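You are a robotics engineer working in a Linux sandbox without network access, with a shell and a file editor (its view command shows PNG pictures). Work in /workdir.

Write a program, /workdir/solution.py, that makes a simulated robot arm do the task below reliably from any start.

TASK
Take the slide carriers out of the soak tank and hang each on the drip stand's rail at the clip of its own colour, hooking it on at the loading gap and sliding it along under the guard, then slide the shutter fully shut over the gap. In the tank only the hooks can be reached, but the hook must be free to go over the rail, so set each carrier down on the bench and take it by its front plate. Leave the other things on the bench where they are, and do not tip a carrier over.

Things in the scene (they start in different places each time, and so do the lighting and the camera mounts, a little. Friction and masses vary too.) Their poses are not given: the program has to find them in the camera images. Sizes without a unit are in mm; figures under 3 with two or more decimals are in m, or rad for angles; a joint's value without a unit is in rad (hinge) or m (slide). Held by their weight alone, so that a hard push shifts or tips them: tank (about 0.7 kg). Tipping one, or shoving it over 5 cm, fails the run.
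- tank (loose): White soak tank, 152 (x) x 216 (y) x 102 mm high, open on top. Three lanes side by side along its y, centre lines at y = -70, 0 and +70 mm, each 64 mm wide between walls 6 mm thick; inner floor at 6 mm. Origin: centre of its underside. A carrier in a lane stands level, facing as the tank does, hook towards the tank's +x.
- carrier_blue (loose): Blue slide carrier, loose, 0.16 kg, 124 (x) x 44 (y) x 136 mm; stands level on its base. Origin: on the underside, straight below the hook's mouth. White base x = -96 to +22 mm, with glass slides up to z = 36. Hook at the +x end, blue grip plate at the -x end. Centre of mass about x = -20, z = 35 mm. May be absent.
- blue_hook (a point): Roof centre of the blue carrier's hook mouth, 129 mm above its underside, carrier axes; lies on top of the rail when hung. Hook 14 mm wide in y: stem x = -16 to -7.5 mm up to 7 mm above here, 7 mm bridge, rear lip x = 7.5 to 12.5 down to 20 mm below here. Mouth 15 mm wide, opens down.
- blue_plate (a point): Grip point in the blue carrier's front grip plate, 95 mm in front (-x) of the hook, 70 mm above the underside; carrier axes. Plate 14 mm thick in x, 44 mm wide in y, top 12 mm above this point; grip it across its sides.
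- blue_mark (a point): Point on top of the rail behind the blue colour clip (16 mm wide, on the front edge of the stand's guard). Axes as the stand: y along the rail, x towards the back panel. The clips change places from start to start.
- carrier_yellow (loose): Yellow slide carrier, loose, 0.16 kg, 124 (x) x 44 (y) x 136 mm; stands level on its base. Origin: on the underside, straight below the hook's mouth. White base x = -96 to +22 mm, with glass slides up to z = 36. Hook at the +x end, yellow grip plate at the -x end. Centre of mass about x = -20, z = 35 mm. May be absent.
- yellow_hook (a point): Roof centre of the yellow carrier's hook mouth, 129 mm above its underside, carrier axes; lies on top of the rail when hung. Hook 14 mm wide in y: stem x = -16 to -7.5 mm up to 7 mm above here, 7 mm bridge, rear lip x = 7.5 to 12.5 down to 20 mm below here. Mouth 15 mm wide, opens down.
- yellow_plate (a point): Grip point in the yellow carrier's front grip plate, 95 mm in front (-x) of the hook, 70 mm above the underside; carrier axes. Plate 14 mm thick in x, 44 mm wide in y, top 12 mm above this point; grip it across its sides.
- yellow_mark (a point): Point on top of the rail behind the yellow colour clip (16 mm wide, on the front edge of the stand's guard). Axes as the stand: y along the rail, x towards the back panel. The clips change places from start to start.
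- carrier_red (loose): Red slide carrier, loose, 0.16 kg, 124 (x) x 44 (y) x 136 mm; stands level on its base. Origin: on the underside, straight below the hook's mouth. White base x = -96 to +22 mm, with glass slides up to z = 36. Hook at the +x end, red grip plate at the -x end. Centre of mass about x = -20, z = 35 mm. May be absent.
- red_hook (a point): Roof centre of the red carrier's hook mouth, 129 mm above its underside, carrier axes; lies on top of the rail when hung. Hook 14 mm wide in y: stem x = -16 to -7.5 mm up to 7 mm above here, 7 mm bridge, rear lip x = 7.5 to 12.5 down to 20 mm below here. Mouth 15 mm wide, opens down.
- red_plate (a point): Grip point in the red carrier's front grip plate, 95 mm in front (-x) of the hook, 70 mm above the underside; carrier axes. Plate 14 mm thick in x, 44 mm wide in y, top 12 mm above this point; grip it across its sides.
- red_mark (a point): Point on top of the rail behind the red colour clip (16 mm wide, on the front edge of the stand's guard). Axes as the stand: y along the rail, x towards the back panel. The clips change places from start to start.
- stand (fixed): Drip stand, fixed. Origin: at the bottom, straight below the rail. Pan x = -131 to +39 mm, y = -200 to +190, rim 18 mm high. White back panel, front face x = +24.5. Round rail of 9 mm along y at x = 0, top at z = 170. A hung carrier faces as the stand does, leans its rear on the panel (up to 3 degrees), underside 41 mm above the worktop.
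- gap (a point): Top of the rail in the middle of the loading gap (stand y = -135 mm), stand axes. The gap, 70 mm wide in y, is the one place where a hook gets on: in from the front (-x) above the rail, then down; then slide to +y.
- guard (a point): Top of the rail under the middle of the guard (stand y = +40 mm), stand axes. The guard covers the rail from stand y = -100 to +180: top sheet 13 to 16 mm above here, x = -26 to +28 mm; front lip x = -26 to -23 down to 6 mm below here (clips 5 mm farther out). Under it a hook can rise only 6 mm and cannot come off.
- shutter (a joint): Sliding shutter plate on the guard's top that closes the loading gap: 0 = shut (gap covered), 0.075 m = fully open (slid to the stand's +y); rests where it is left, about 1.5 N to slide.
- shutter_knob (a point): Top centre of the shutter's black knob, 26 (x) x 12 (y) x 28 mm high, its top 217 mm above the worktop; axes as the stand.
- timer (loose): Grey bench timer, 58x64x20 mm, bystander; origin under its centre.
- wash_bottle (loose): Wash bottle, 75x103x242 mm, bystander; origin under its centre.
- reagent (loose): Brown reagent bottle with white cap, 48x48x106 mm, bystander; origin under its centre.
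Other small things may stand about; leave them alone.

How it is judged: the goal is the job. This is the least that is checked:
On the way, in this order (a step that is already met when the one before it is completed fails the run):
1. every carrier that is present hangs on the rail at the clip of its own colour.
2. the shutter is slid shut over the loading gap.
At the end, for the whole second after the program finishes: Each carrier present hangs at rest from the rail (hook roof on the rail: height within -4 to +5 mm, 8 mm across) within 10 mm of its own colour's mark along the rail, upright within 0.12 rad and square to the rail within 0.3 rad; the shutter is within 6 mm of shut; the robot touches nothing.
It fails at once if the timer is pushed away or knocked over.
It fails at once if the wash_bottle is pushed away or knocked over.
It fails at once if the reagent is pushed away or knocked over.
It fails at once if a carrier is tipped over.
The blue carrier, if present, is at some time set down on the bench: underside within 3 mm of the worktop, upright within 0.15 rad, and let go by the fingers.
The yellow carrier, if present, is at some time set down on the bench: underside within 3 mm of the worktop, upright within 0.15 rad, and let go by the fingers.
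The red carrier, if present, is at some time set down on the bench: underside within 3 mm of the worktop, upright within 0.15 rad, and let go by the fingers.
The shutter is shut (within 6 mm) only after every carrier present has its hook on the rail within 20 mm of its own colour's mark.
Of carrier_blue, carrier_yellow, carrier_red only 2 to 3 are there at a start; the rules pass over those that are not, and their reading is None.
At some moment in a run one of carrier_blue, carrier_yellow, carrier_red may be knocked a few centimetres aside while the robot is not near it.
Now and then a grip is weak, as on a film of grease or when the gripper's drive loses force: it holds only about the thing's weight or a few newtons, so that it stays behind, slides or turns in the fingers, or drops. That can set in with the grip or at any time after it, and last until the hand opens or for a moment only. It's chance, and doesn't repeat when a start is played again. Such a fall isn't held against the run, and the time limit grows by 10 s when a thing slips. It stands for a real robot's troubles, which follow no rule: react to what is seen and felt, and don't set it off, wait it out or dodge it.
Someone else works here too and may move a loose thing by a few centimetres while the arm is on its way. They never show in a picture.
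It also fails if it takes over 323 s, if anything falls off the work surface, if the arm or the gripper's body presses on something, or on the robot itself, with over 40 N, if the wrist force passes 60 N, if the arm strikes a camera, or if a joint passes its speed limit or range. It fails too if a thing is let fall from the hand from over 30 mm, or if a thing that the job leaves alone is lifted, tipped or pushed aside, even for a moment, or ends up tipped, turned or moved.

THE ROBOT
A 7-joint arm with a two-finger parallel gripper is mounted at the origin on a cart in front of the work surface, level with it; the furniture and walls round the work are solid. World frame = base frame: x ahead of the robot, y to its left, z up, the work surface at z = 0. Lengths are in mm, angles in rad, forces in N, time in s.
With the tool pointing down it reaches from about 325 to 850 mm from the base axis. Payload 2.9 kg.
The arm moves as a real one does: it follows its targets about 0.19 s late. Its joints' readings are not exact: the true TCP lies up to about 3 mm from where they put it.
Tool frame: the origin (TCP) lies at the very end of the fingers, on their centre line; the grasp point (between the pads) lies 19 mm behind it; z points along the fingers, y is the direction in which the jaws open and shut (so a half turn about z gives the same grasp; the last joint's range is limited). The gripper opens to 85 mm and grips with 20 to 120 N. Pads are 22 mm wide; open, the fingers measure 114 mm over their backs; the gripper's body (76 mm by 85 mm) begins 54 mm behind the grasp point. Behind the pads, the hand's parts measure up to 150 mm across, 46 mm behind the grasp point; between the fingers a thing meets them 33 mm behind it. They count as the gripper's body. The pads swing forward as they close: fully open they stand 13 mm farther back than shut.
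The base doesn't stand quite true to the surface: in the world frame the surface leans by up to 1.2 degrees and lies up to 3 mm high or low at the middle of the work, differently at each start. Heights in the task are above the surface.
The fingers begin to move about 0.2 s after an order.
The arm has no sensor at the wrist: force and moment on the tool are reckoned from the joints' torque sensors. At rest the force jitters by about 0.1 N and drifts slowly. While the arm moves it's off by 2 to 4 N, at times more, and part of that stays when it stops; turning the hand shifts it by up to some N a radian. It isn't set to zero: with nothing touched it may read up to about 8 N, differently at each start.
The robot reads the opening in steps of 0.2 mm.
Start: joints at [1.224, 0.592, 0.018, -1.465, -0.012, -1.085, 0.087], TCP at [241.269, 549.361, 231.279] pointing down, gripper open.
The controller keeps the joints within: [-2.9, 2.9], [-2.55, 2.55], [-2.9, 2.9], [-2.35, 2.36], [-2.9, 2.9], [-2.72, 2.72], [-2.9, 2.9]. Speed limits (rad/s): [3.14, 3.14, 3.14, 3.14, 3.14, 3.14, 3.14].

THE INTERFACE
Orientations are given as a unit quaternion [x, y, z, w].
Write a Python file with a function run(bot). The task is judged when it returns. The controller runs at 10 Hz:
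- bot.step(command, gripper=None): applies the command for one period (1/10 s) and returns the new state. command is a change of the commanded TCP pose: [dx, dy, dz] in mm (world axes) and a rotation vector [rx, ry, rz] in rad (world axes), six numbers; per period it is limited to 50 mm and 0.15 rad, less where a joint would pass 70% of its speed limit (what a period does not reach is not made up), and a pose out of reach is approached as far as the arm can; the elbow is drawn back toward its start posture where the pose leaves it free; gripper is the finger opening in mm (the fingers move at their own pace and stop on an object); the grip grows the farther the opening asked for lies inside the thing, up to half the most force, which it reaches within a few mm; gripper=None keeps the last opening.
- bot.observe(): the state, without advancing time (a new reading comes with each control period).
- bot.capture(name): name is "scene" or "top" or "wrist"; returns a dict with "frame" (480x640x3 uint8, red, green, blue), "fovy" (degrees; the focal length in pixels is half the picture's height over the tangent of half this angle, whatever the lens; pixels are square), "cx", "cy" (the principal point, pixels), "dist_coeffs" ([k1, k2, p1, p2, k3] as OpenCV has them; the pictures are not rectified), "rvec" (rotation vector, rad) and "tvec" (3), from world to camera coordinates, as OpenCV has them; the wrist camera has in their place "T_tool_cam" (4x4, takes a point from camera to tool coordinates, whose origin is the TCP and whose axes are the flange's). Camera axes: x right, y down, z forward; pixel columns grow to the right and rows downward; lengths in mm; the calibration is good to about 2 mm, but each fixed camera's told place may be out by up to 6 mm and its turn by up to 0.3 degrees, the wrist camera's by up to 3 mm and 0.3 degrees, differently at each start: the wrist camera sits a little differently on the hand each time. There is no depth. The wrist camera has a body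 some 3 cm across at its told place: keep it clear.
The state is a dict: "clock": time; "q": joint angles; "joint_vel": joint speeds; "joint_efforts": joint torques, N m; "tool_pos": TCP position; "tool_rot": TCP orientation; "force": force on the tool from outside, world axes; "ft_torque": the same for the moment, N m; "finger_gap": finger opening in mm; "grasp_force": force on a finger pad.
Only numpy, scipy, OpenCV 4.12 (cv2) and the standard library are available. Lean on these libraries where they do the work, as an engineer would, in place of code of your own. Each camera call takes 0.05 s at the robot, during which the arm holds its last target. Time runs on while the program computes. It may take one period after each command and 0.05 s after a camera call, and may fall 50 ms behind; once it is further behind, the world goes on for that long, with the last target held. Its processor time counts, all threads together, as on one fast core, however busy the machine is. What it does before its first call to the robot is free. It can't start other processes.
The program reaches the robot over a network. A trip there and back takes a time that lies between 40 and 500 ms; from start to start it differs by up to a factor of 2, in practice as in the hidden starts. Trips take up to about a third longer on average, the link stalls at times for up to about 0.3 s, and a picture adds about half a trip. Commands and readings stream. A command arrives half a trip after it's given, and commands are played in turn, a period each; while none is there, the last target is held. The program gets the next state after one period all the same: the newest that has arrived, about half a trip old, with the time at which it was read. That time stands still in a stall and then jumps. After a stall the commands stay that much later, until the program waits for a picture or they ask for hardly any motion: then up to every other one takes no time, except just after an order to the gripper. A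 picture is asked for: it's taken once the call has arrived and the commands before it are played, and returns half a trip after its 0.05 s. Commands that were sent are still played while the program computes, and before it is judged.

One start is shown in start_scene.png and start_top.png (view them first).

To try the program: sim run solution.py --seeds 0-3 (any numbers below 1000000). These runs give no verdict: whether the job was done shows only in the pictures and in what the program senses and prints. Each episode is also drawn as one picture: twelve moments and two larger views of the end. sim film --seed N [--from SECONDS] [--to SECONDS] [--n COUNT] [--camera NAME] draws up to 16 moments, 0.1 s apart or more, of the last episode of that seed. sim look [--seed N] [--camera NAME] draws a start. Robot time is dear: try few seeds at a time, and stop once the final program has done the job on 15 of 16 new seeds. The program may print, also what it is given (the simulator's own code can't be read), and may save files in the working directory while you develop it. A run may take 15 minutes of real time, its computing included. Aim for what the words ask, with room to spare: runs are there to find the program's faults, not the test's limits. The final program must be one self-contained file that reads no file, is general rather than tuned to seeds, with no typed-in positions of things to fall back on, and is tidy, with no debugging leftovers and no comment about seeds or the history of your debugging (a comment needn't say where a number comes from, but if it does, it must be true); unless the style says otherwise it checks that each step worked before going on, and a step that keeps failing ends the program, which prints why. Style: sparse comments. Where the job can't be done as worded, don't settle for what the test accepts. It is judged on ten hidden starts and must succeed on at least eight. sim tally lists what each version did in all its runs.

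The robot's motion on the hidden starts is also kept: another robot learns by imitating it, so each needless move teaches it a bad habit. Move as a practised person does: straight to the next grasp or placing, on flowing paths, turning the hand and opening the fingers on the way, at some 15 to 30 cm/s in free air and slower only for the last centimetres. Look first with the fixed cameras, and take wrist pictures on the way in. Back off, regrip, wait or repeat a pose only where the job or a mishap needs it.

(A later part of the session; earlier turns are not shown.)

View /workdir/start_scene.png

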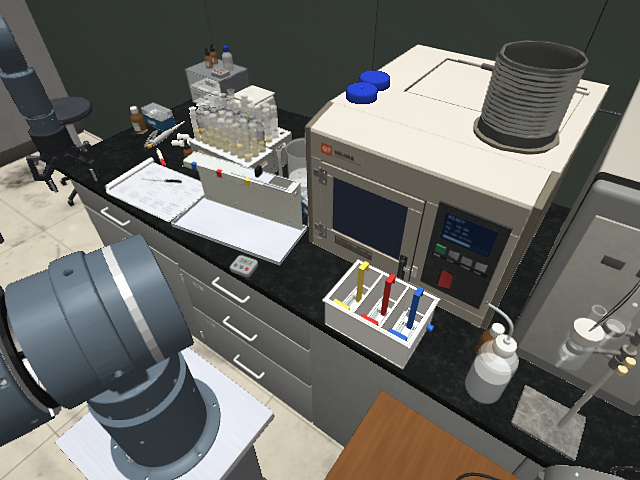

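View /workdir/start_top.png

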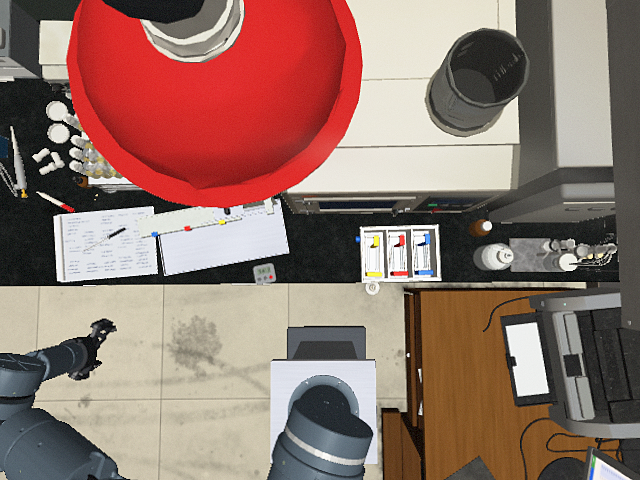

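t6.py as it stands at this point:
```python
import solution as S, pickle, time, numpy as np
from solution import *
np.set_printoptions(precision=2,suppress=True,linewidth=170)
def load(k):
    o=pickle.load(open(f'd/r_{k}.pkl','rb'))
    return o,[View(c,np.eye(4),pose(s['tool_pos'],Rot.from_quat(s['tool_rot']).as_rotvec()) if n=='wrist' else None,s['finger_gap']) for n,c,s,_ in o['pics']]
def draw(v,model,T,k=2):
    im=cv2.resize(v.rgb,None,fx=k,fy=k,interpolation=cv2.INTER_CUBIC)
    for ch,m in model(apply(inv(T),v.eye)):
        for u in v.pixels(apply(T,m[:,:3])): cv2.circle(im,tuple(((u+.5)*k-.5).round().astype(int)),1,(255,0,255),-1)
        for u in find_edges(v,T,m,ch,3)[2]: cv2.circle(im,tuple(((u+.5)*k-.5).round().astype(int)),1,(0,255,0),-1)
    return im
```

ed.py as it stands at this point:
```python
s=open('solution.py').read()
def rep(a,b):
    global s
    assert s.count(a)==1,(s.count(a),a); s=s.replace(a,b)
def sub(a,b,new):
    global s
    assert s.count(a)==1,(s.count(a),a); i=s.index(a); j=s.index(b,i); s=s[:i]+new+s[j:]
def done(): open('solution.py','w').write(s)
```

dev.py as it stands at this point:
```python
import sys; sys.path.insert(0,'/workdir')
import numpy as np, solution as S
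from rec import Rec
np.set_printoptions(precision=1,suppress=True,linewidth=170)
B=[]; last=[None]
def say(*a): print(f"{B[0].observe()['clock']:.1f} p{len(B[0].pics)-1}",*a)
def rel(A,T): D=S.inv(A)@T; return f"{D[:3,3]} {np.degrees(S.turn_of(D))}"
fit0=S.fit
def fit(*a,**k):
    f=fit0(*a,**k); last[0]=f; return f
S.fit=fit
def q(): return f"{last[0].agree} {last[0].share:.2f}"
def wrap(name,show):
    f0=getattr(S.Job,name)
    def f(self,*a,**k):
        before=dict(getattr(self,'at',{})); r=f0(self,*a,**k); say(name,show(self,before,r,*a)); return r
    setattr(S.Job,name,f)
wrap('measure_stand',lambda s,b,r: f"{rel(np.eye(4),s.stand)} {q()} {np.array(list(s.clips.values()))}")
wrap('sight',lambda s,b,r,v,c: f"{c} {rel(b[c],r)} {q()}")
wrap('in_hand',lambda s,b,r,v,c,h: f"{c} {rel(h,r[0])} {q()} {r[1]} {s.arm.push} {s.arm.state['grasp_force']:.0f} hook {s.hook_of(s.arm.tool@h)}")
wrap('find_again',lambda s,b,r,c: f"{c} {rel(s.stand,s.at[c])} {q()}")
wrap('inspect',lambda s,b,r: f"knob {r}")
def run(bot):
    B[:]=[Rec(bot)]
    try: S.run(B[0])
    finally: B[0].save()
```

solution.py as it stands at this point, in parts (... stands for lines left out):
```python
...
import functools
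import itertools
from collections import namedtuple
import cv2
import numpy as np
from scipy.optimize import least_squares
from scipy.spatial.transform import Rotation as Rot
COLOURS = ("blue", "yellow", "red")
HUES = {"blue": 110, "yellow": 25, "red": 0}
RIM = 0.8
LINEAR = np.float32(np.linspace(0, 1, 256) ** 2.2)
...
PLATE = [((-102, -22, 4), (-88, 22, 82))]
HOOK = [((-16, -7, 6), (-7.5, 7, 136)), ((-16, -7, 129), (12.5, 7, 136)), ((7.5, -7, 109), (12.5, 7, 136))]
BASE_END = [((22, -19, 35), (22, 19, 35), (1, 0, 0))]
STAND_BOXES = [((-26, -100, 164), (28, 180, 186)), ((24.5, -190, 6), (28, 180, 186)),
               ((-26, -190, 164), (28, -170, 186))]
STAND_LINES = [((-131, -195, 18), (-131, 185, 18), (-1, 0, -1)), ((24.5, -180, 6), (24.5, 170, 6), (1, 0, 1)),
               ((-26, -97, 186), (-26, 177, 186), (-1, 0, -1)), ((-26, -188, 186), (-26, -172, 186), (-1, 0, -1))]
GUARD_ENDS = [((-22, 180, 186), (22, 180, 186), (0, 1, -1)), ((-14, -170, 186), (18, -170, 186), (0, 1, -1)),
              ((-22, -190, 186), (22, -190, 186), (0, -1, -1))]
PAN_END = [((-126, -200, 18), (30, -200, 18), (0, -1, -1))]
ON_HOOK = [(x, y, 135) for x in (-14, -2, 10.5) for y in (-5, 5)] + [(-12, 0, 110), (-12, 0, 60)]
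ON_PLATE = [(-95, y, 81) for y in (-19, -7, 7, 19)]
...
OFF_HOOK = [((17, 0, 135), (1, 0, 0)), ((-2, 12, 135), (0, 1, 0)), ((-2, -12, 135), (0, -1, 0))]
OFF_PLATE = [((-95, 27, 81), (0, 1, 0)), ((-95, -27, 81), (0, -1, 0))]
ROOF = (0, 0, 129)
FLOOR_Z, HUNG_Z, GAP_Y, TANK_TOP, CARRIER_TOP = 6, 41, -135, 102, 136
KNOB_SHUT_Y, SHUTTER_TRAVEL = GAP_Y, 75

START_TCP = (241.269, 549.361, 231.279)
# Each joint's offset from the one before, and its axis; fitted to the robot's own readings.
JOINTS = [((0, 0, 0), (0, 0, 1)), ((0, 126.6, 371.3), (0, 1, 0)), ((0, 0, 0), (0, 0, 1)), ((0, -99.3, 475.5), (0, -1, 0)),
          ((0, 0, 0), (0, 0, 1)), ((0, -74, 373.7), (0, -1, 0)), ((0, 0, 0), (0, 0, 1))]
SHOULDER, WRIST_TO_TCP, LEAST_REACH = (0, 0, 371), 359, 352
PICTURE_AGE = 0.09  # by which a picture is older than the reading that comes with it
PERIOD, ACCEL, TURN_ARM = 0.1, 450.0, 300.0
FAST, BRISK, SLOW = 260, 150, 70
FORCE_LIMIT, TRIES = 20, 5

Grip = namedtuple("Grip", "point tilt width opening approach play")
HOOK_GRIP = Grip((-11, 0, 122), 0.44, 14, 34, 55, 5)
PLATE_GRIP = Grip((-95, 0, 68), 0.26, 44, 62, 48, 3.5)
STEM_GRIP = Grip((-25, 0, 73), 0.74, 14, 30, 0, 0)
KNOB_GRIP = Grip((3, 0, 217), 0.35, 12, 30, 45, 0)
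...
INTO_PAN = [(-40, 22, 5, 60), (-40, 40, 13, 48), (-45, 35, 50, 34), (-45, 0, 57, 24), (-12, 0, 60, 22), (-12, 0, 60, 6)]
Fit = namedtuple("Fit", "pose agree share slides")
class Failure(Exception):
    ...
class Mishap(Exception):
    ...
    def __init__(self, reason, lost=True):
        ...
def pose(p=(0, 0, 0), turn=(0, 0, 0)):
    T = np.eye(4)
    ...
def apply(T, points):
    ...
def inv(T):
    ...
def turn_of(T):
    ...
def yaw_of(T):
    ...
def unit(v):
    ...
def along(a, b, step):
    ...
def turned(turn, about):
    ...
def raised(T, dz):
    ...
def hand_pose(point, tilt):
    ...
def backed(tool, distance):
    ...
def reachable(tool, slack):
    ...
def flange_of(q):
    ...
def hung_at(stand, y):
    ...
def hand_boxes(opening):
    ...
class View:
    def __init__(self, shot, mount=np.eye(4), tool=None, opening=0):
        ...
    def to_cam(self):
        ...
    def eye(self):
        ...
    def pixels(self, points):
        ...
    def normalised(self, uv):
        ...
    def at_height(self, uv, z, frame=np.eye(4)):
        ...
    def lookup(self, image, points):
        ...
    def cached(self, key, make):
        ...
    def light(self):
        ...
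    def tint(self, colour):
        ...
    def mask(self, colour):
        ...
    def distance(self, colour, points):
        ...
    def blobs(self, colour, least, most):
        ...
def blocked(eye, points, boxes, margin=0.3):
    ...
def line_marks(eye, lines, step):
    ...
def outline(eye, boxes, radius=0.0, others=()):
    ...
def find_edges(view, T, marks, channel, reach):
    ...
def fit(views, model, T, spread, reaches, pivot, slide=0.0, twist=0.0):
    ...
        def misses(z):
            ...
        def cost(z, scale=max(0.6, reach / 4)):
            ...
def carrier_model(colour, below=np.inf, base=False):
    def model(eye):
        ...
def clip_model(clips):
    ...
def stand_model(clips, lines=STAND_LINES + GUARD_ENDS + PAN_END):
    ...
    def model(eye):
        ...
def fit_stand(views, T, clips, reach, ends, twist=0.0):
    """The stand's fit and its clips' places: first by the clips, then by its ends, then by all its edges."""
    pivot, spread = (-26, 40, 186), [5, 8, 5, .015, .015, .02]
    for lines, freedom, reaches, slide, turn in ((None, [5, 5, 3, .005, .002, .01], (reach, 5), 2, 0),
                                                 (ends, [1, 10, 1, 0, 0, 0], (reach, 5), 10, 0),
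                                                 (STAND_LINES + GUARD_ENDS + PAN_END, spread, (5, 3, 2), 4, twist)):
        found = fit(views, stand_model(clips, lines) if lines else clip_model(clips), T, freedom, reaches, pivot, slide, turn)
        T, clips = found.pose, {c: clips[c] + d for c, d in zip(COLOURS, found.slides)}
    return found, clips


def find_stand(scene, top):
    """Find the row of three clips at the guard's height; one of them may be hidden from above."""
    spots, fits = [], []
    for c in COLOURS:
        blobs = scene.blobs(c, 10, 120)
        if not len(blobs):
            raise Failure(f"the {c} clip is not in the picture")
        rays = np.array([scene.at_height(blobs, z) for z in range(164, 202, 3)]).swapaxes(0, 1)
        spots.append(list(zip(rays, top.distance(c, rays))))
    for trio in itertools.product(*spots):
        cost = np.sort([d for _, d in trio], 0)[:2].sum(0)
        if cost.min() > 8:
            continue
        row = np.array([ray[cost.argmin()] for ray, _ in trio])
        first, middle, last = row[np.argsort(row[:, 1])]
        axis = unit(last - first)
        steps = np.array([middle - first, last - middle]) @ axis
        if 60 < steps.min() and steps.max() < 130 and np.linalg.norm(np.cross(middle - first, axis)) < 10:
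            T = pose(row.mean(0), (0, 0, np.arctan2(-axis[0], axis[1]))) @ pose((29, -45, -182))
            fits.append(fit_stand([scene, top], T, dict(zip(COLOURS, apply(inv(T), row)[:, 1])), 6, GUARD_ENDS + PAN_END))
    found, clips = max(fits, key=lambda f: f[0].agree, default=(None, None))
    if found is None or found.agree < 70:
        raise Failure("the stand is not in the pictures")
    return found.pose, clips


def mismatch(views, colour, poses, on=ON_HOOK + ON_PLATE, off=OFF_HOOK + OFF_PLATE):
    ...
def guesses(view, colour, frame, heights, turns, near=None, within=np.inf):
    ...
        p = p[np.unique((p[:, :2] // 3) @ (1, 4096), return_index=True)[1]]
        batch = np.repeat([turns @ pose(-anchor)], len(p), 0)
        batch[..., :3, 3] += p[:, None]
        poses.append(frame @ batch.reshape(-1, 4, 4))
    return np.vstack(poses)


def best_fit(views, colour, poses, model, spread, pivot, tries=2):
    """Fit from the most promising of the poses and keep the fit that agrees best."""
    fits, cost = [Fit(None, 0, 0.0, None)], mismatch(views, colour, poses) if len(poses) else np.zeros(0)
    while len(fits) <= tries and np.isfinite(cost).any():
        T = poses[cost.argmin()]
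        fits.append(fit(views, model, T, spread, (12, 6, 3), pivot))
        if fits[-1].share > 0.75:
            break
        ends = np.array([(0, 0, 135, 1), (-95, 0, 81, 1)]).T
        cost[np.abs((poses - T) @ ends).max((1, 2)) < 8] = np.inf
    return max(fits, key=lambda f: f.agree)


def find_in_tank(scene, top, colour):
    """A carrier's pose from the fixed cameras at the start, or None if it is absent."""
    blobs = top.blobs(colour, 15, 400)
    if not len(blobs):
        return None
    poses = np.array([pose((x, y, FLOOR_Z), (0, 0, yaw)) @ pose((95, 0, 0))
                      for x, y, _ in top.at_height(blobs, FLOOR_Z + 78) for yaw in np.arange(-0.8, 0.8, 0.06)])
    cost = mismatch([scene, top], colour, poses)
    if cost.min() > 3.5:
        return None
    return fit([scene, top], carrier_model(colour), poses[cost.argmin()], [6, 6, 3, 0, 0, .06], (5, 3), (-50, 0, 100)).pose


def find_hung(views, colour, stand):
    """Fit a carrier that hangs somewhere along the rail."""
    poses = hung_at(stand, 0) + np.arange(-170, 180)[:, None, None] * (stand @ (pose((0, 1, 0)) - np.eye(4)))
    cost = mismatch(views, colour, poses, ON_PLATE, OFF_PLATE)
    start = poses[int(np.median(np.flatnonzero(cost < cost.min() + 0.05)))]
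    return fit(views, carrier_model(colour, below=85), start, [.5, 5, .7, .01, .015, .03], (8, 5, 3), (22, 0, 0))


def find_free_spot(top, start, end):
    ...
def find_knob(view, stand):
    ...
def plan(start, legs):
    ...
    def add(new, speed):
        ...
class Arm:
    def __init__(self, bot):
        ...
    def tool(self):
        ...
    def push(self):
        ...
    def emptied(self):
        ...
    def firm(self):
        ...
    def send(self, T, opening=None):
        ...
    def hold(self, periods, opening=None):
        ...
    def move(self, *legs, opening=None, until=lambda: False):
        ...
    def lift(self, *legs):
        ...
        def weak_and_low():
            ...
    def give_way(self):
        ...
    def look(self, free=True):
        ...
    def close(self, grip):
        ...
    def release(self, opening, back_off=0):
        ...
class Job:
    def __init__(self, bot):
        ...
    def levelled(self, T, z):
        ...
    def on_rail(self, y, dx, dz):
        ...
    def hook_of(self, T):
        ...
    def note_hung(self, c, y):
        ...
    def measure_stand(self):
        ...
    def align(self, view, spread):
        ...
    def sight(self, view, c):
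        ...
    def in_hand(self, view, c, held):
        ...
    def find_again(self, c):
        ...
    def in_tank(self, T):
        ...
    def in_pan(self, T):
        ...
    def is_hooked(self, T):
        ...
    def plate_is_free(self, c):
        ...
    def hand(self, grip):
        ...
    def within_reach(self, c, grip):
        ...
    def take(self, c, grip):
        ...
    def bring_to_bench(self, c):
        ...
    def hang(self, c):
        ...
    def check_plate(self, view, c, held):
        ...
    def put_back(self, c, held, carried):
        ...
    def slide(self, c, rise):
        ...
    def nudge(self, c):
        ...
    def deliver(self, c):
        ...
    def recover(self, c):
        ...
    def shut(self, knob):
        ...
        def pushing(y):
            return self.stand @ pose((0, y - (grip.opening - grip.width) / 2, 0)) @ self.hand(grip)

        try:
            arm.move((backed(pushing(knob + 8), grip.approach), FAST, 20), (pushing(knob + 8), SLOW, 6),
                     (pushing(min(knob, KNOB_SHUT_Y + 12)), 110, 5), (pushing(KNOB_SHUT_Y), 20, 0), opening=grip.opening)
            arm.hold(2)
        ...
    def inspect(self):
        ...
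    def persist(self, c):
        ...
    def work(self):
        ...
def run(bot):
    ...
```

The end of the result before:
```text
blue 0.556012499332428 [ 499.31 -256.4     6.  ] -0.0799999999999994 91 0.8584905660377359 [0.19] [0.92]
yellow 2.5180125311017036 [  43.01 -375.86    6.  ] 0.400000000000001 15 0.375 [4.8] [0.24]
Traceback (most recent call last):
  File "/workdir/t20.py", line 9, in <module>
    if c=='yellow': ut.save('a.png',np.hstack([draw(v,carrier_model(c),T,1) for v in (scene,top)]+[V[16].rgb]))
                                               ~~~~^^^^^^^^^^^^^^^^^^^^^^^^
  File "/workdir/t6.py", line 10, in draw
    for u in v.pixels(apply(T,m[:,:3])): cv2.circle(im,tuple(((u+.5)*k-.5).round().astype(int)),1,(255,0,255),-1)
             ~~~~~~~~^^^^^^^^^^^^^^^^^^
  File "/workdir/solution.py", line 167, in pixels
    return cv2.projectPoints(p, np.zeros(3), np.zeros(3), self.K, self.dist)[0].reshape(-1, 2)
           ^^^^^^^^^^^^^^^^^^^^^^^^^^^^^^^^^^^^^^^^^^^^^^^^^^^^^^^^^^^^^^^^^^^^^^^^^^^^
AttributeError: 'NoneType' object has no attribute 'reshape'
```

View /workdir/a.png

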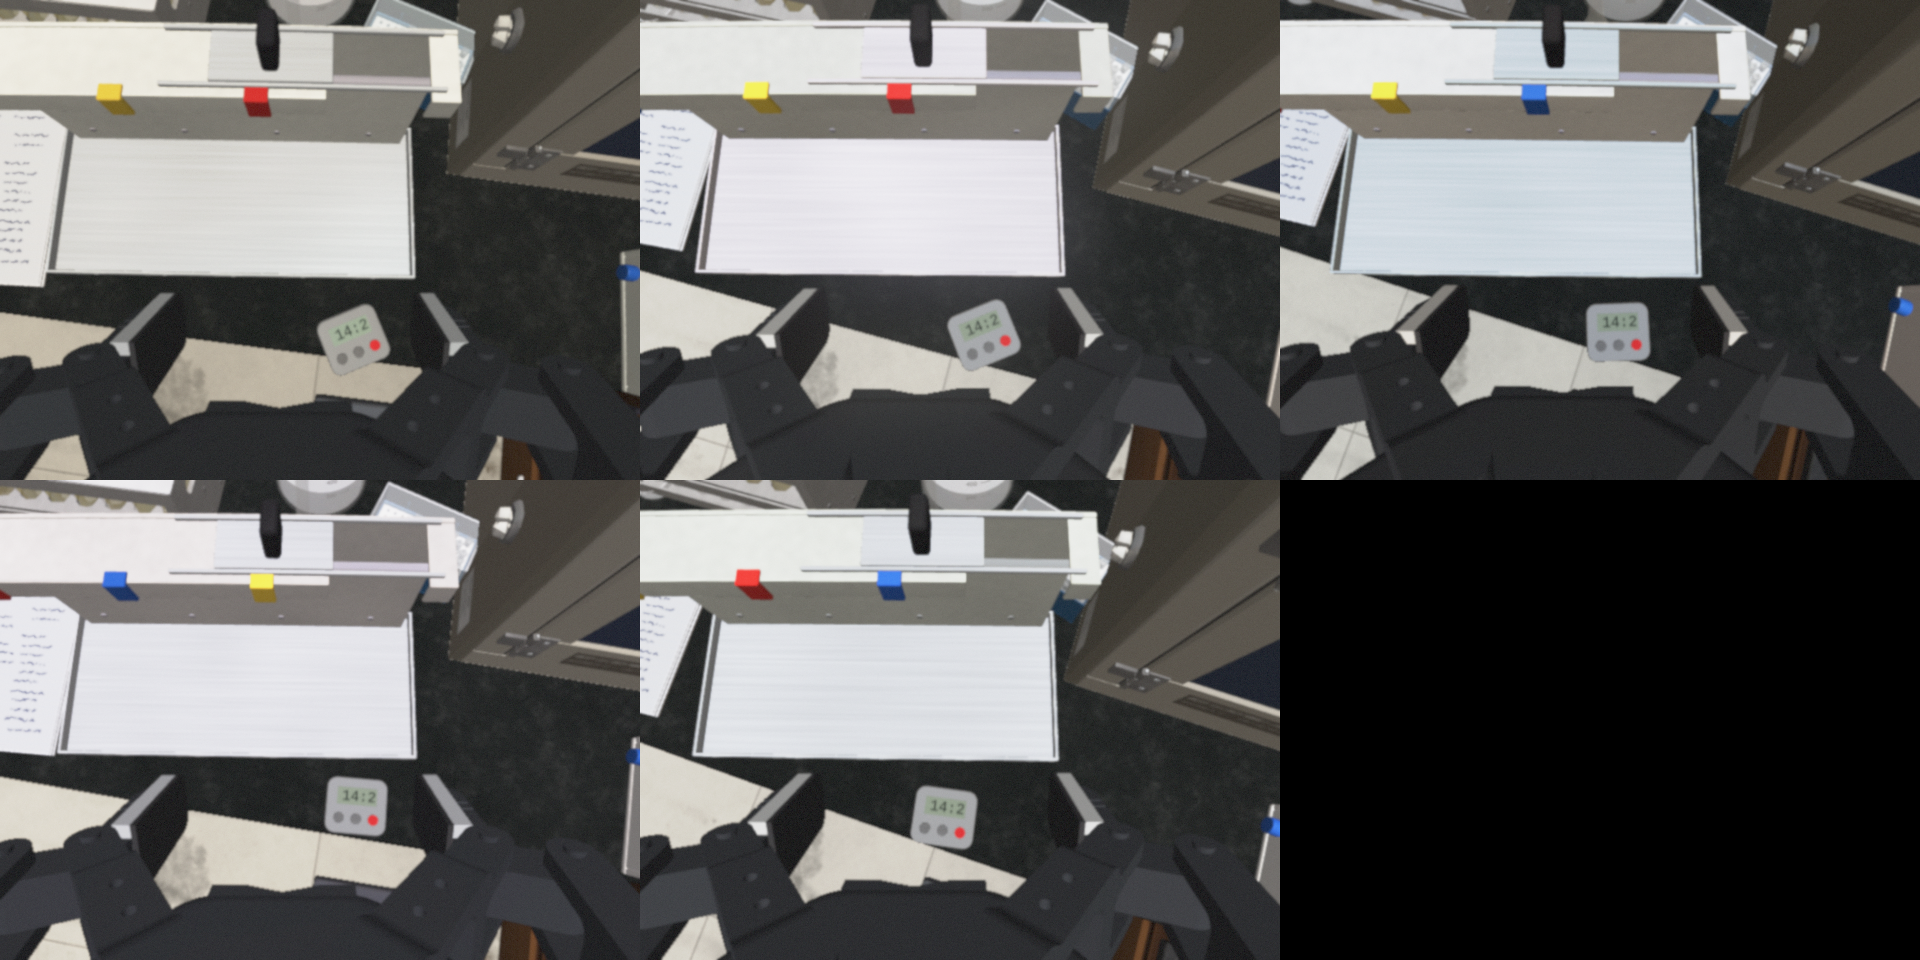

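```bash
cd /workdir && cat > probe4.py <<'E'
import pickle,time,hashlib
def run(bot):
    p=[(n,bot.capture(n),bot.observe(),0) for n in ('scene','top')]
    h=hashlib.md5(p[0][1]['frame'].tobytes()).hexdigest()[:6]
    pickle.dump(dict(pics=p,log=[]),open(f'/workdir/d/s_{h}.pkl','wb')); print(h)
E
sim run probe4.py --seeds 20-35 | grep -E "^seed.*ran|^    " | paste - - | cut -c1-90
cat > t21.py <<'E'
from t6 import *; import glob,sys
for fn in sorted(glob.glob('d/s_*.pkl'))+[f'd/r_{k}.pkl' for k in (0,1,3,4,5,6,7,8,13,14,15)]:
    o=pickle.load(open(fn,'rb')); scene,top=[View(p[1]) for p in o['pics'][:2]]; out=[]
    for c in COLOURS:
        blobs=top.blobs(c,15,400)
        if not len(blobs): out.append('none'); continue
        poses=np.array([pose((x,y,FLOOR_Z),(0,0,yaw))@pose((95,0,0)) for x,y,_ in top.at_height(blobs,FLOOR_Z+78) for yaw in np.arange(-.8,.8,.06)])
        cost=mismatch([scene,top],c,poses); T=poses[cost.argmin()]
        f=fit([scene,top],carrier_model(c),T,[6,6,3,0,0,.06],(5,3),(-50,0,100))
        out.append(f"{cost.min():.1f} {f.agree:3d} {f.share:.2f} ({f.pose[0,3]:4.0f},{f.pose[1,3]:5.0f},{np.degrees(yaw_of(f.pose)):3.0f})")
    print(fn[2:10],' | '.join(out))
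E
python3 t21.py
```

```text
seed 20: ran (1.71 s)	    96deee
seed 21: ran (1.72 s)	    57e6e5
seed 22: ran (1.73 s)	    1ffecd
seed 23: ran (1.64 s)	    ef5746
seed 24: ran (1.62 s)	    9777b4
seed 25: ran (1.66 s)	    130086
seed 26: ran (1.6 s)	    0612b5
seed 27: ran (1.67 s)	    7df971
seed 28: ran (1.65 s)	    13a379
seed 29: ran (1.72 s)	    894212
seed 30: ran (1.78 s)	    7eba2c
seed 31: ran (1.67 s)	    b847f2
seed 32: ran (1.6 s)	    4e3e39
seed 33: ran (1.57 s)	    5c86cb
seed 34: ran (1.64 s)	    869ae2
seed 35: ran (1.58 s)	    606875
s_0612b5 0.1  91 0.86 ( 499, -193,  1) | 0.2  89 0.83 ( 502, -332,  2) | 0.1  91 0.86 ( 498, -266,  1)
s_130086 0.5  79 0.75 ( 495, -293, -1) | 0.3  88 0.82 ( 499, -218, -0) | 4.6   5 0.05 ( 740,   24, -2)
s_13a379 0.3  86 0.83 ( 509, -224,  2) | 0.3  85 0.79 ( 506, -299,  1) | 4.7   9 0.09 ( 664,  356, 36)
s_1ffecd 6.5   3 0.03 ( 871,  868,-42) | 1.0  64 0.59 ( 501, -336,  2) | 0.4  75 0.71 ( 497, -201,  4)
s_4e3e39 6.4   2 0.04 ( -43, -728,-11) | 0.7  72 0.67 ( 512, -253, -2) | 0.7  74 0.69 ( 513, -321,  4)
s_57e6e5 6.4   6 0.06 ( 614,  457, 46) | 0.1  91 0.88 ( 518, -245, -2) | 0.1  85 0.82 ( 512, -314, -2)
s_5c86cb 0.4  82 0.78 ( 505, -188, -4) | 0.3  86 0.81 ( 501, -254, -3) | 0.2  81 0.76 ( 501, -328, -1)
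s_606875 6.4   9 0.09 ( 627,  356, 45) | 0.4  82 0.76 ( 505, -258,  2) | 0.5  76 0.71 ( 502, -193,  2)
s_7df971 0.4  77 0.72 ( 510, -333, -2) | 0.1  75 0.70 ( 512, -192, -2) | 0.2  79 0.75 ( 506, -262, -1)
s_7eba2c 0.4  85 0.79 ( 499, -325, -0) | 0.6  87 0.82 ( 495, -258,  2) | 4.5  10 0.10 ( 644,  321, 37)
s_869ae2 0.9  85 0.79 ( 501, -318,  3) | 0.4  79 0.74 ( 503, -187,  3) | 4.6   7 0.07 ( 739,   25,  3)
s_894212 0.9  58 0.55 ( 506, -187, -3) | 1.2  58 0.55 ( 493, -332, -2) | 4.4  11 0.11 ( 648,  432, 36)
s_96deee 4.5   4 0.04 ( 603, -134,  1) | 0.4  86 0.80 ( 497, -194,  0) | 0.5  85 0.79 ( 499, -334,  2)
s_9777b4 0.3  75 0.69 ( 500, -328, -2) | 0.5  88 0.82 ( 502, -256,  0) | 0.4  81 0.76 ( 503, -193, -1)
s_b847f2 0.2  85 0.80 ( 513, -211, -2) | 0.3  88 0.83 ( 515, -280,  2) | 0.2  82 0.77 ( 513, -353, -2)
s_ef5746 0.1  80 0.75 ( 505, -179, -4) | 4.0  11 0.23 ( -13, -626,-46) | 0.4  89 0.83 ( 505, -249, -4)
r_0.pkl 0.3  88 0.81 ( 503, -198, -1) | 0.3  88 0.83 ( 503, -339, -1) | 0.3  90 0.84 ( 499, -270, -2)
r_1.pkl 0.8  66 0.62 ( 508, -296,  2) | 2.3  12 0.30 (  29, -399, 30) | 0.7  70 0.66 ( 505, -229,  2)
r_3.pkl 0.7  64 0.60 ( 502, -264, -5) | 0.8  60 0.56 ( 506, -194, -5) | 4.6   5 0.05 ( 755,   26, -4)
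r_4.pkl 0.2  69 0.64 ( 499, -302,  0) | 0.1  76 0.71 ( 496, -161,  3) | 0.2  82 0.77 ( 501, -231,  5)
r_5.pkl 0.5  78 0.75 ( 502, -327, -5) | 0.2  83 0.79 ( 511, -182, -4) | 0.3  81 0.76 ( 509, -256, -5)
r_6.pkl 0.2  89 0.84 ( 504, -235, -3) | 0.3  87 0.82 ( 501, -309, -4) | 0.2  89 0.82 ( 509, -165, -1)
r_7.pkl 0.9  76 0.72 ( 507, -171, -0) | 0.8  77 0.72 ( 500, -308,  0) | 0.6  84 0.80 ( 501, -242, -2)
r_8.pkl 0.3  89 0.82 ( 502, -281, -0) | 0.3  78 0.72 ( 503, -347, -2) | 4.6   5 0.05 ( 746,   16, -5)
r_13.pkl 0.6  91 0.86 ( 500, -254, -0) | 2.5  15 0.38 (  44, -377, 21) | 0.2  91 0.87 ( 499, -181, -3)
r_14.pkl 0.3  74 0.70 ( 496, -302, -4) | 0.3  82 0.77 ( 502, -160, -4) | 4.6   7 0.07 ( 745,   34, -2)
r_15.pkl 0.5  92 0.86 ( 511, -269, -2) | 0.3  89 0.84 ( 516, -201, -4) | 4.0  11 0.11 ( 651,  341, 50)
```

```bash
cd /workdir && cat > e7.py <<'E'
from ed import *
rep("def best_fit(views, colour, poses, model, spread, pivot, tries=2):","def best_fit(views, colour, poses, model, spread, pivot, tries=2, reaches=(12, 6, 3)):")
rep("fit(views, model, T, spread, (12, 6, 3), pivot)","fit(views, model, T, spread, reaches, pivot)")
sub("    cost = mismatch([scene, top], colour, poses)\n","def find_hung",'''    found = best_fit([scene, top], colour, poses, carrier_model(colour), [6, 6, 3, 0, 0, .06], (-50, 0, 100), 2, (5, 3))
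    return found.pose if found.agree > 32 else None


''')
rep('''JOINTS = [((0, 0, 0), (0, 0, 1)), ((0, 126.6, 371.3), (0, 1, 0)), ((0, 0, 0), (0, 0, 1)), ((0, -99.3, 475.5), (0, -1, 0)),
          ((0, 0, 0), (0, 0, 1)), ((0, -74, 373.7), (0, -1, 0)), ((0, 0, 0), (0, 0, 1))]''','''ROLL = ((0, 0, 0), (0, 0, 1))
JOINTS = [ROLL, ((0, 126.6, 371.3), (0, 1, 0)), ROLL, ((0, -99.3, 475.5), (0, -1, 0)),
          ROLL, ((0, -74, 373.7), (0, -1, 0)), ROLL]''')
rep('''        found = fit(views, stand_model(clips, lines) if lines else clip_model(clips), T, freedom, reaches, pivot, slide, turn)
''','''        model = stand_model(clips, lines) if lines else clip_model(clips)
        found = fit(views, model, T, freedom, reaches, pivot, slide, turn)
''')
rep('''            fits.append(fit_stand([scene, top], T, dict(zip(COLOURS, apply(inv(T), row)[:, 1])), 6, GUARD_ENDS + PAN_END))
''','''            clips = dict(zip(COLOURS, apply(inv(T), row)[:, 1]))
            fits.append(fit_stand([scene, top], T, clips, 6, GUARD_ENDS + PAN_END))
''')
rep('''                     (pushing(min(knob, KNOB_SHUT_Y + 12)), 110, 5), (pushing(KNOB_SHUT_Y), 20, 0), opening=grip.opening)''','''                     (pushing(min(knob, KNOB_SHUT_Y + 12)), 110, 5), (pushing(KNOB_SHUT_Y), 20, 0),
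                     opening=grip.opening)''')
done()
E
python3 e7.py; awk 'length>120{print FILENAME":"FNR": "length}' solution.py
cat > t22.py <<'E'
from t6 import *; import glob,sys,ut
ims=[]
for fn in sorted(glob.glob('d/s_*.pkl'))+[f'd/r_{k}.pkl' for k in (0,1,3,13)]:
    o=pickle.load(open(fn,'rb')); scene,top=[View(p[1]) for p in o['pics'][:2]]; t=time.process_time()
    try:
        St,cl=find_stand(scene,top); f=fit([scene,top],stand_model(cl),St,[.1]*3+[0]*3,(2,),(0,0,0))
        found={c:find_in_tank(scene,top,c) for c in COLOURS}; found={c:T for c,T in found.items() if T is not None}
        near=max(found.values(),key=lambda T:T[1,3]); spot=find_free_spot(top,near[:3,3],apply(St,(-60,GAP_Y,0)))
    except Failure as e: print(fn,e); continue
    print(fn[2:10],St[:3,3].round(),np.degrees(turn_of(St)).round(1),f.agree,np.round(list(cl.values())),len(found),'spot',spot.round(),'tank gap',round(spot[1]-near[1,3]),'pan y',apply(inv(St),spot)[1].round(),round(time.process_time()-t,2))
    im=top.rgb.copy()
    cv2.polylines(im,[np.int32(top.pixels(spot+np.array([(-102,-22,0),(22,-22,0),(22,22,0),(-102,22,0)])))],True,(0,255,0))
    cv2.polylines(im,[np.int32(top.pixels(apply(St,[(-131,-200,18),(39,-200,18),(39,190,18),(-131,190,18)])))],True,(255,0,255))
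    for T in found.values(): cv2.polylines(im,[np.int32(top.pixels(apply(T,[(-102,-22,82),(-102,22,82),(12,0,136)])))],True,(0,200,0))
    ims.append(cv2.resize(im[170:330,120:490],None,fx=1.3,fy=1.3))
while len(ims)%4: ims.append(ims[0]*0)
ut.save('a.png',np.vstack([np.hstack(ims[i:i+4]) for i in range(0,len(ims),4)]))
E
python3 t22.py
```

View /workdir/a.png

```text
s_0612b5 [558. 337.  -8.] [-0.6  0.4 17.2] 281 [142.  43. -54.] 3 spot [532. -46.   0.] tank gap 147 pan y -359.0 0.32
s_130086 [561. 306.  -3.] [ 0.   0.9 14.4] 245 [141. -51.  43.] 2 spot [527. -78.   0.] tank gap 140 pan y -364.0 0.25
s_13a379 [576. 340.  -2.] [ 0.1 -0.3 14.4] 281 [ 43. 142. -50.] 2 spot [535.  -6.   0.] tank gap 218 pan y -324.0 0.29
s_1ffecd [581. 306. -14.] [-0.7  0.8  6.2] 225 [-48.  50. 139.] 2 spot [532. -56.   0.] tank gap 145 pan y -355.0 0.24
s_4e3e39 [581. 306. -11.] [-0.1  0.3  6.1] 238 [-53. 148.  50.] 2 spot [534. -27.   0.] tank gap 226 pan y -326.0 0.29
s_57e6e5 [572. 317.  -4.] [-0.4  1.2 11.1] 274 [ 47. 145. -51.] 2 spot [538. -17.   0.] tank gap 229 pan y -322.0 0.29
s_5c86cb [568. 308.  -5.] [ 0.2  1.1 17.4] 255 [135.  43. -48.] 3 spot [533. -43.   0.] tank gap 145 pan y -324.0 0.28
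s_606875 [557. 323.   0.] [ 0.4  0.4 10.8] 243 [-47.  43. 144.] 2 spot [532. -40.   0.] tank gap 154 pan y -352.0 0.23
s_7df971 [571. 320.   5.] [ 0.1 -0.7  5.9] 267 [-48.  49. 145.] 3 spot [535. -18.   0.] tank gap 174 pan y -333.0 0.22
s_7eba2c [577. 295.   6.] [-0.1 -1.2  7.2] 266 [ 41. 137. -51.] 2 spot [533. -40.   0.] tank gap 218 pan y -327.0 0.26
s_869ae2 [575. 297.   5.] [-0.3  0.1 13.9] 265 [-47.  46. 132.] 2 spot [532. -47.   0.] tank gap 140 pan y -324.0 0.21
s_894212 [582. 306.   4.] [ 0.7 -0.4 10.6] 210 [137. -49.  48.] 2 spot [532. -45.   0.] tank gap 142 pan y -336.0 0.29
s_96deee [556. 304.   3.] [-0.7 -0.8 12.6] 274 [138.  50. -47.] 2 spot [531. -44.   0.] tank gap 150 pan y -334.0 0.32
s_9777b4 [571. 317.   6.] [ 0.9 -0.8 10.5] 266 [-47. 142.  44.] 3 spot [534. -25.   0.] tank gap 168 pan y -329.0 0.27
s_b847f2 [587. 318.  -1.] [-0.2 -0.9 13. ] 257 [-44. 136.  47.] 3 spot [540. -43.   0.] tank gap 168 pan y -341.0 0.21
s_ef5746 [579. 289.  -0.] [-0.9 -0.1 12.1] 253 [ 45. 140. -45.] 2 spot [534. -30.   0.] tank gap 149 pan y -303.0 0.32
r_0.pkl [572. 334.   5.] [ 0.4  0.4 10.6] 273 [142.  46. -45.] 3 spot [536. -17.   0.] tank gap 181 pan y -338.0 0.21
r_1.pkl [560. 331.   3.] [ 0.1  0.6 11.8] 229 [-46.  35. 140.] 2 spot [534.   9.   0.] tank gap 239 pan y -310.0 0.3
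r_3.pkl [567. 310.  -3.] [ 0.5 -0.1 16.6] 236 [ 43. -51. 152.] 2 spot [537. -32.   0.] tank gap 159 pan y -319.0 0.25
r_13.pkl [551. 292.  -7.] [-0.7 -0.3 14.8] 290 [ 49. -47. 139.] 2 spot [533. -48.   0.] tank gap 133 pan y -324.0 0.24
```

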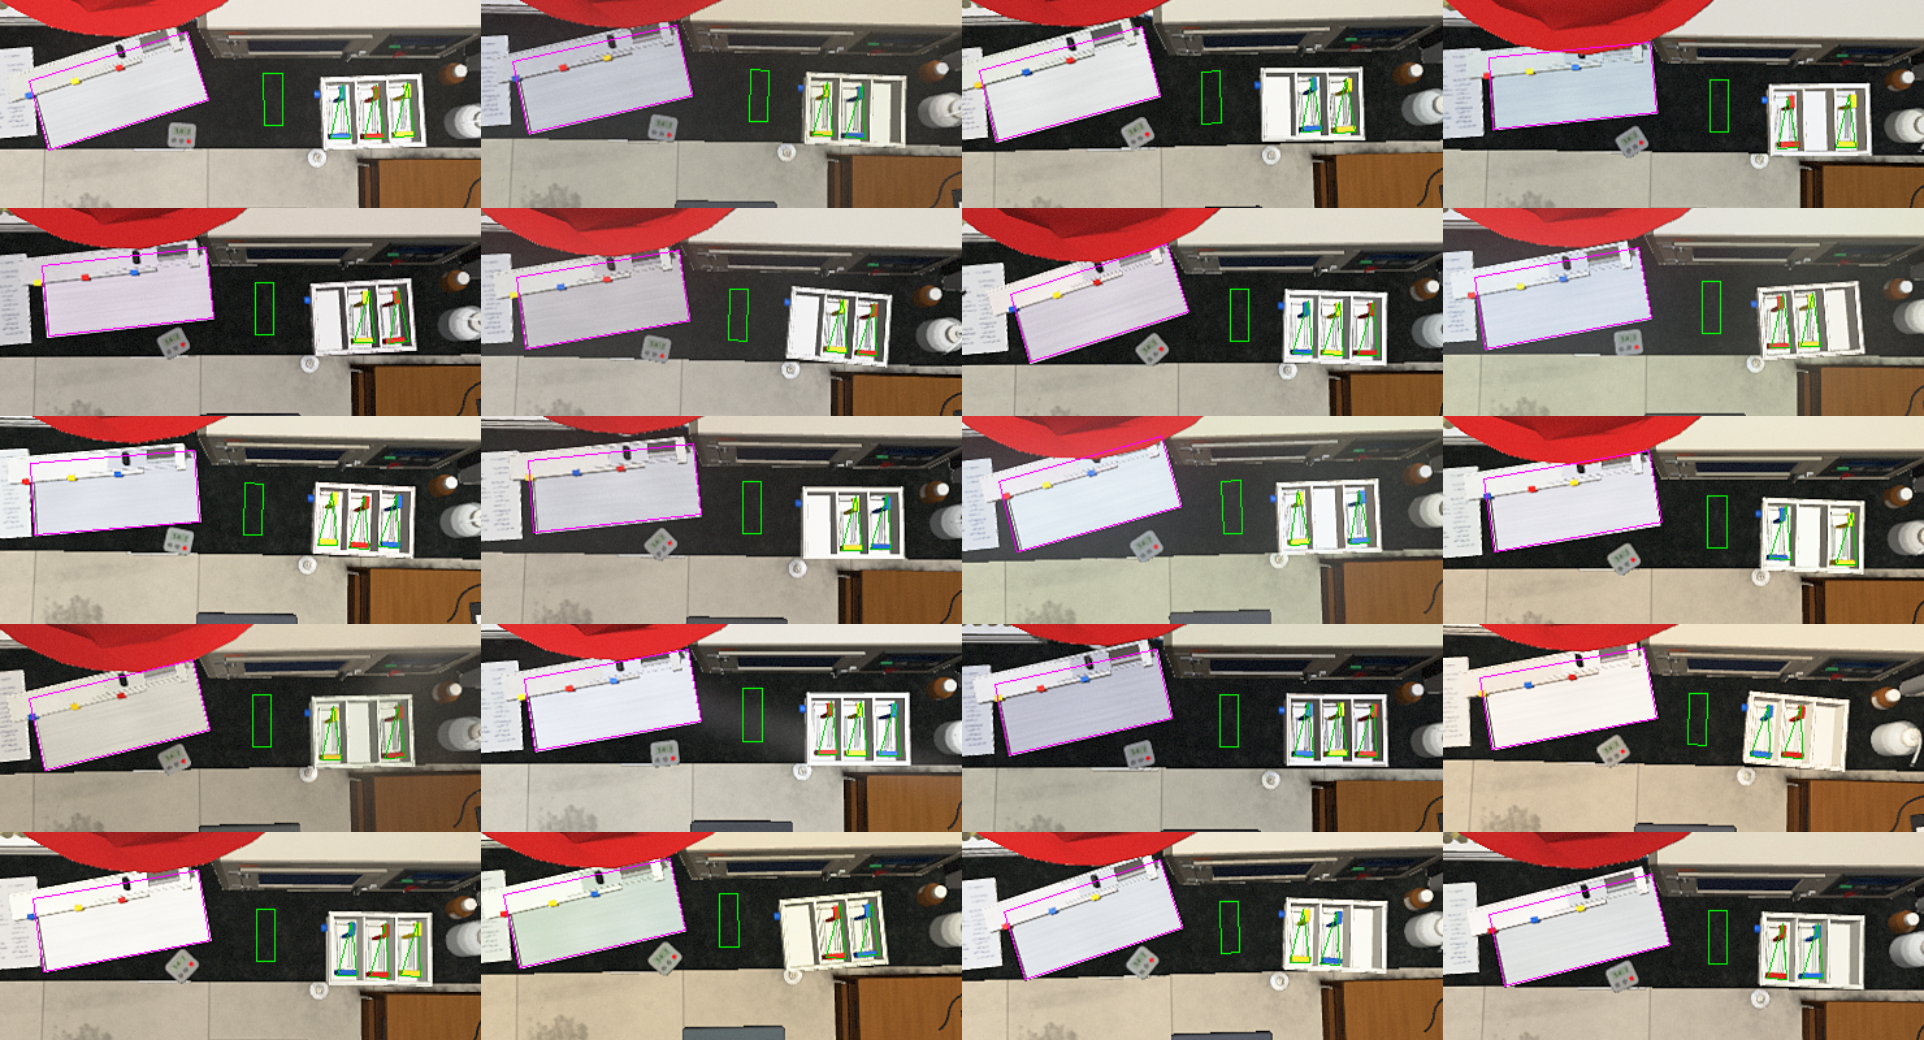

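```bash
cd /workdir && cat > t23.py <<'E'
import pickle,sys,numpy as np
from solution import START_TCP
for k in map(int,sys.argv[1:]):
    o=pickle.load(open(f'd/r_{k}.pkl','rb')); P=np.array(START_TCP)+np.cumsum([c[:3] for c,_,_ in o['log']],0)
    print(k,[(round(float(np.linalg.norm(s['tool_pos']-P[i-1])),1),round(s['clock']-o['log'][i-1][2]['clock'],1)) for n,c,s,i in o['pics'] if n=='wrist'])
E
python3 t23.py 9 10 12 14 15; sim run dev.py --seeds 21-23 | grep -v -E "in_hand.*False|picture"
```

```text
9 [(0.3, 0.3), (0.6, 0.2), (0.9, 0.2), (1.3, 0.3), (0.3, 0.3), (0.5, 0.2), (0.6, 0.2), (0.6, 0.2), (0.8, 0.2), (2.9, 0.2), (0.9, 0.4), (0.8, 0.2), (0.1, 0.3), (0.4, 0.2), (0.7, 0.2), (0.3, 0.4), (0.5, 0.2), (0.6, 0.2), (1.9, 0.3), (0.3, 0.2), (0.5, 0.3), (0.6, 0.2), (0.5, 0.2), (2.0, 0.2), (3.4, 0.3), (2.6, 0.5), (0.8, 0.5)]
10 [(0.3, 0.2), (0.7, 0.3), (1.4, 0.2), (1.1, 0.2), (0.5, 0.2), (0.2, 0.2), (0.9, 0.2), (0.9, 0.2), (0.6, 0.2), (1.2, 0.2), (0.4, 0.2), (2.0, 0.3), (1.1, 0.3), (0.4, 0.3), (0.5, 0.2), (1.1, 0.2), (0.4, 0.2), (1.8, 0.4), (2.7, 0.2), (0.8, 0.3), (0.5, 0.4), (0.4, 0.2), (1.0, 0.2), (0.4, 0.2), (0.9, 0.2), (3.9, 0.2), (1.5, 0.2)]
12 [(0.4, 0.2), (1.1, 0.2), (0.9, 0.2), (0.1, 0.3), (1.3, 0.1), (0.4, 0.2), (0.3, 0.2), (1.2, 0.2), (0.6, 0.1), (0.3, 0.1), (2.3, 0.2), (0.8, 0.1), (1.5, 0.1), (0.3, 0.4), (0.9, 0.1), (2.1, 0.2), (1.4, 0.2), (0.5, 0.3), (0.3, 0.1), (0.7, 0.2), (1.1, 0.1), (0.7, 0.1), (0.8, 0.1), (0.5, 0.2), (2.3, 0.1), (0.9, 0.2)]
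14 [(0.3, 0.3), (0.8, 0.1), (2.6, 0.2), (1.3, 0.2), (0.2, 0.2), (0.7, 0.1), (0.7, 0.2), (0.7, 0.1), (0.6, 0.2), (1.7, 0.3), (1.3, 0.3), (0.2, 0.2), (0.2, 0.2), (0.5, 0.2), (0.6, 0.1), (2.5, 0.3), (1.2, 0.2)]
15 [(0.7, 0.2), (0.6, 0.5), (2.3, 0.2), (1.3, 0.3), (0.4, 0.2), (0.6, 0.2), (1.6, 0.2), (0.4, 0.2), (0.3, 0.3), (1.2, 0.3), (0.2, 0.2), (0.5, 0.2), (1.9, 0.2), (0.3, 0.2), (1.8, 0.3), (1.1, 0.2)]
seed 21: ran (56.0 s, 0.55 s of it while the program computed)
  peaks (forces smoothed over 0.04 s; joint_speed as a share of its limit): {'wrist_N': 19.66, 'joint_speed': 0.38}; upsets: ['carrier_yellow knocked at 41.8 s']
  printed:
    5.6 p3 measure_stand [565.8 308.7  -1. ] [-0.4  1.  10.9] 815 0.96 [ 44.2 141.7 -52.6]
    8.7 p4 sight yellow [-8.4 -5.1  0. ] [ 0. -0. -1.] 89 0.92
    16.6 p6 sight yellow [-0.2 -1.2  0. ] [-0.  -0.  -0.2] 150 0.94
    30.8 p10 sight red [-10.3  -5.2  -0. ] [-0.  0. -1.] 91 0.92
    39.0 p12 sight red [ 0.7 -0.6 -0. ] [-0.  -0.   0.2] 145 0.92
    49.3 p16 sight yellow [-0.3  2.9 -0.2] [ 0.2  0.  -0.2] 76 0.92
    49.4 p16 sight red [ 0.5 -3.1 -0.3] [-0.1 -0.2  0.1] 60 0.92
    49.4 p16 inspect knob -67.5
    54.6 p17 sight yellow [-0.4  0.2 -0.2] [ 0.  -0.  -0.1] 73 0.89
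    54.6 p17 sight red [ 0.5 -0.5 -0.3] [-0.2 -0.2  0. ] 61 0.92
    54.6 p17 inspect knob -132.25
    The shutter is shut; mm from the clips: yellow +2.6, red -2.9
    saved 16
seed 22: ran (57.12 s, 0.51 s of it while the program computed)
  peaks (forces smoothed over 0.04 s; joint_speed as a share of its limit): {'wrist_N': 18.9, 'joint_speed': 0.51}
  printed:
    5.8 p3 measure_stand [582.4 305.8  -4.4] [-0.3  0.3  6.1] 818 0.96 [-48.8  47.4 135.2]
    8.8 p4 sight red [ 1.1 -3.7  0. ] [-0.   0.  -2.1] 102 0.92
    16.5 p6 sight red [ 0.7 -0.8 -0. ] [0.  0.  0.1] 152 0.96
    30.9 p10 sight yellow [-0.7 -5.   0. ] [-0.  -0.  -3.2] 105 0.95
    39.1 p12 sight yellow [ 1.  -0.7 -0. ] [ 0.  -0.   0.2] 150 0.95
    50.3 p16 sight red [-0.3  4.1 -0.3] [ 0.1 -0.2 -0.3] 74 0.90
    50.3 p16 sight yellow [ 0.6  1.5 -0.2] [ 0.2 -0.   0.1] 57 0.89
    50.3 p16 inspect knob -65.5
    55.7 p17 sight red [-0.2  0.3 -0.5] [ 0.2 -0.3 -0.5] 76 0.95
    55.8 p17 sight yellow [ 0.5  0.4 -0.1] [ 0.1 -0.1  0.2] 61 0.95
    55.8 p17 inspect knob -132.75
    The shutter is shut; mm from the clips: red +3.8, yellow +1.2
    saved 17
seed 23: ran (83.35 s, 0.87 s of it while the program computed)
  peaks (forces smoothed over 0.04 s; joint_speed as a share of its limit): {'wrist_N': 21.99, 'joint_speed': 0.38}; upsets: ['carrier_red knocked at 34.1 s']
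  printed:
    5.5 p3 measure_stand [574.9 289.4   1.5] [-0.8 -0.1 12. ] 814 0.97 [ 45.3 140.4 -46.4]
    8.3 p4 sight blue [-1.3  0.4  0. ] [ 0.  -0.  -0.3] 93 0.93
    15.9 p6 sight blue [ 0.3 -2.3 -0. ] [ 0.   0.  -0.3] 125 0.79
    18.6 p7 in_hand blue [ -6.  -0. -10.] [-0.   4.9  0.4] 163 0.95 True [0. 0. 0.] 62 hook [-107.7 -306.6  -23.6]
    Trouble with the blue carrier: it did not stay firm and square in the fingers.
    21.1 p8 sight blue [-0.8  0.9  0. ] [0.  0.  0.4] 142 0.92
    Trouble with the blue carrier: the grip went weak.
    24.6 p9 sight blue [-1.5 -2.   0. ] [-0.  0.  0.] 149 0.93
    37.2 p13 sight red [-11.9 -11.2  -0. ] [-0.   0.  -0.4] 76 0.89
    45.5 p15 sight red [ 0.2 -1.9 -0. ] [ 0.  -0.  -0.3] 147 0.92
    55.7 p19 sight blue [-0.3 -2.1 -0. ] [0.1 0.2 0. ] 63 0.97
    55.8 p19 sight red [-0.  -3.5 -0.1] [ 0.1 -0.1 -0. ] 63 0.97
    55.8 p19 inspect knob -68.75
    60.9 p20 sight blue [-0.3  0.4  0. ] [0.1 0.3 0.2] 64 0.98
    61.0 p20 sight red [-0.3  0.2 -0. ] [ 0.1  0.2 -0.2] 63 0.97
    61.0 p20 inspect knob -130.0
    65.6 p21 sight blue [-0.4  0.1  0.1] [0.1 0.4 0.2] 65 0.98
    65.6 p21 sight red [-0.2  0.3 -0.1] [ 0.1 -0.  -0. ] 63 0.97
    65.6 p21 inspect knob -130.0
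    70.3 p22 sight blue [-0.2  0.1  0. ] [0.  0.2 0.2] 64 0.97
    70.3 p22 sight red [-0.1  0.2 -0.2] [ 0.1 -0.1 -0. ] 63 0.97
    70.3 p22 inspect knob -130.0
    74.9 p23 sight blue [-0.3  0.1  0.1] [0.1 0.3 0.2] 65 0.98
    75.0 p23 sight red [-0.2  0.1 -0.2] [ 0.1 -0.1 -0. ] 63 0.97
    75.0 p23 inspect knob -130.0
    79.6 p24 sight blue [-0.2  0.1  0. ] [0.1 0.2 0.1] 65 0.98
    79.7 p24 sight red [-0.1  0.2 -0.2] [ 0.1 -0.1 -0. ] 62 0.97
    79.7 p24 inspect knob -130.0
    Stopped: the shutter does not shut.
    saved 18
3 run
```

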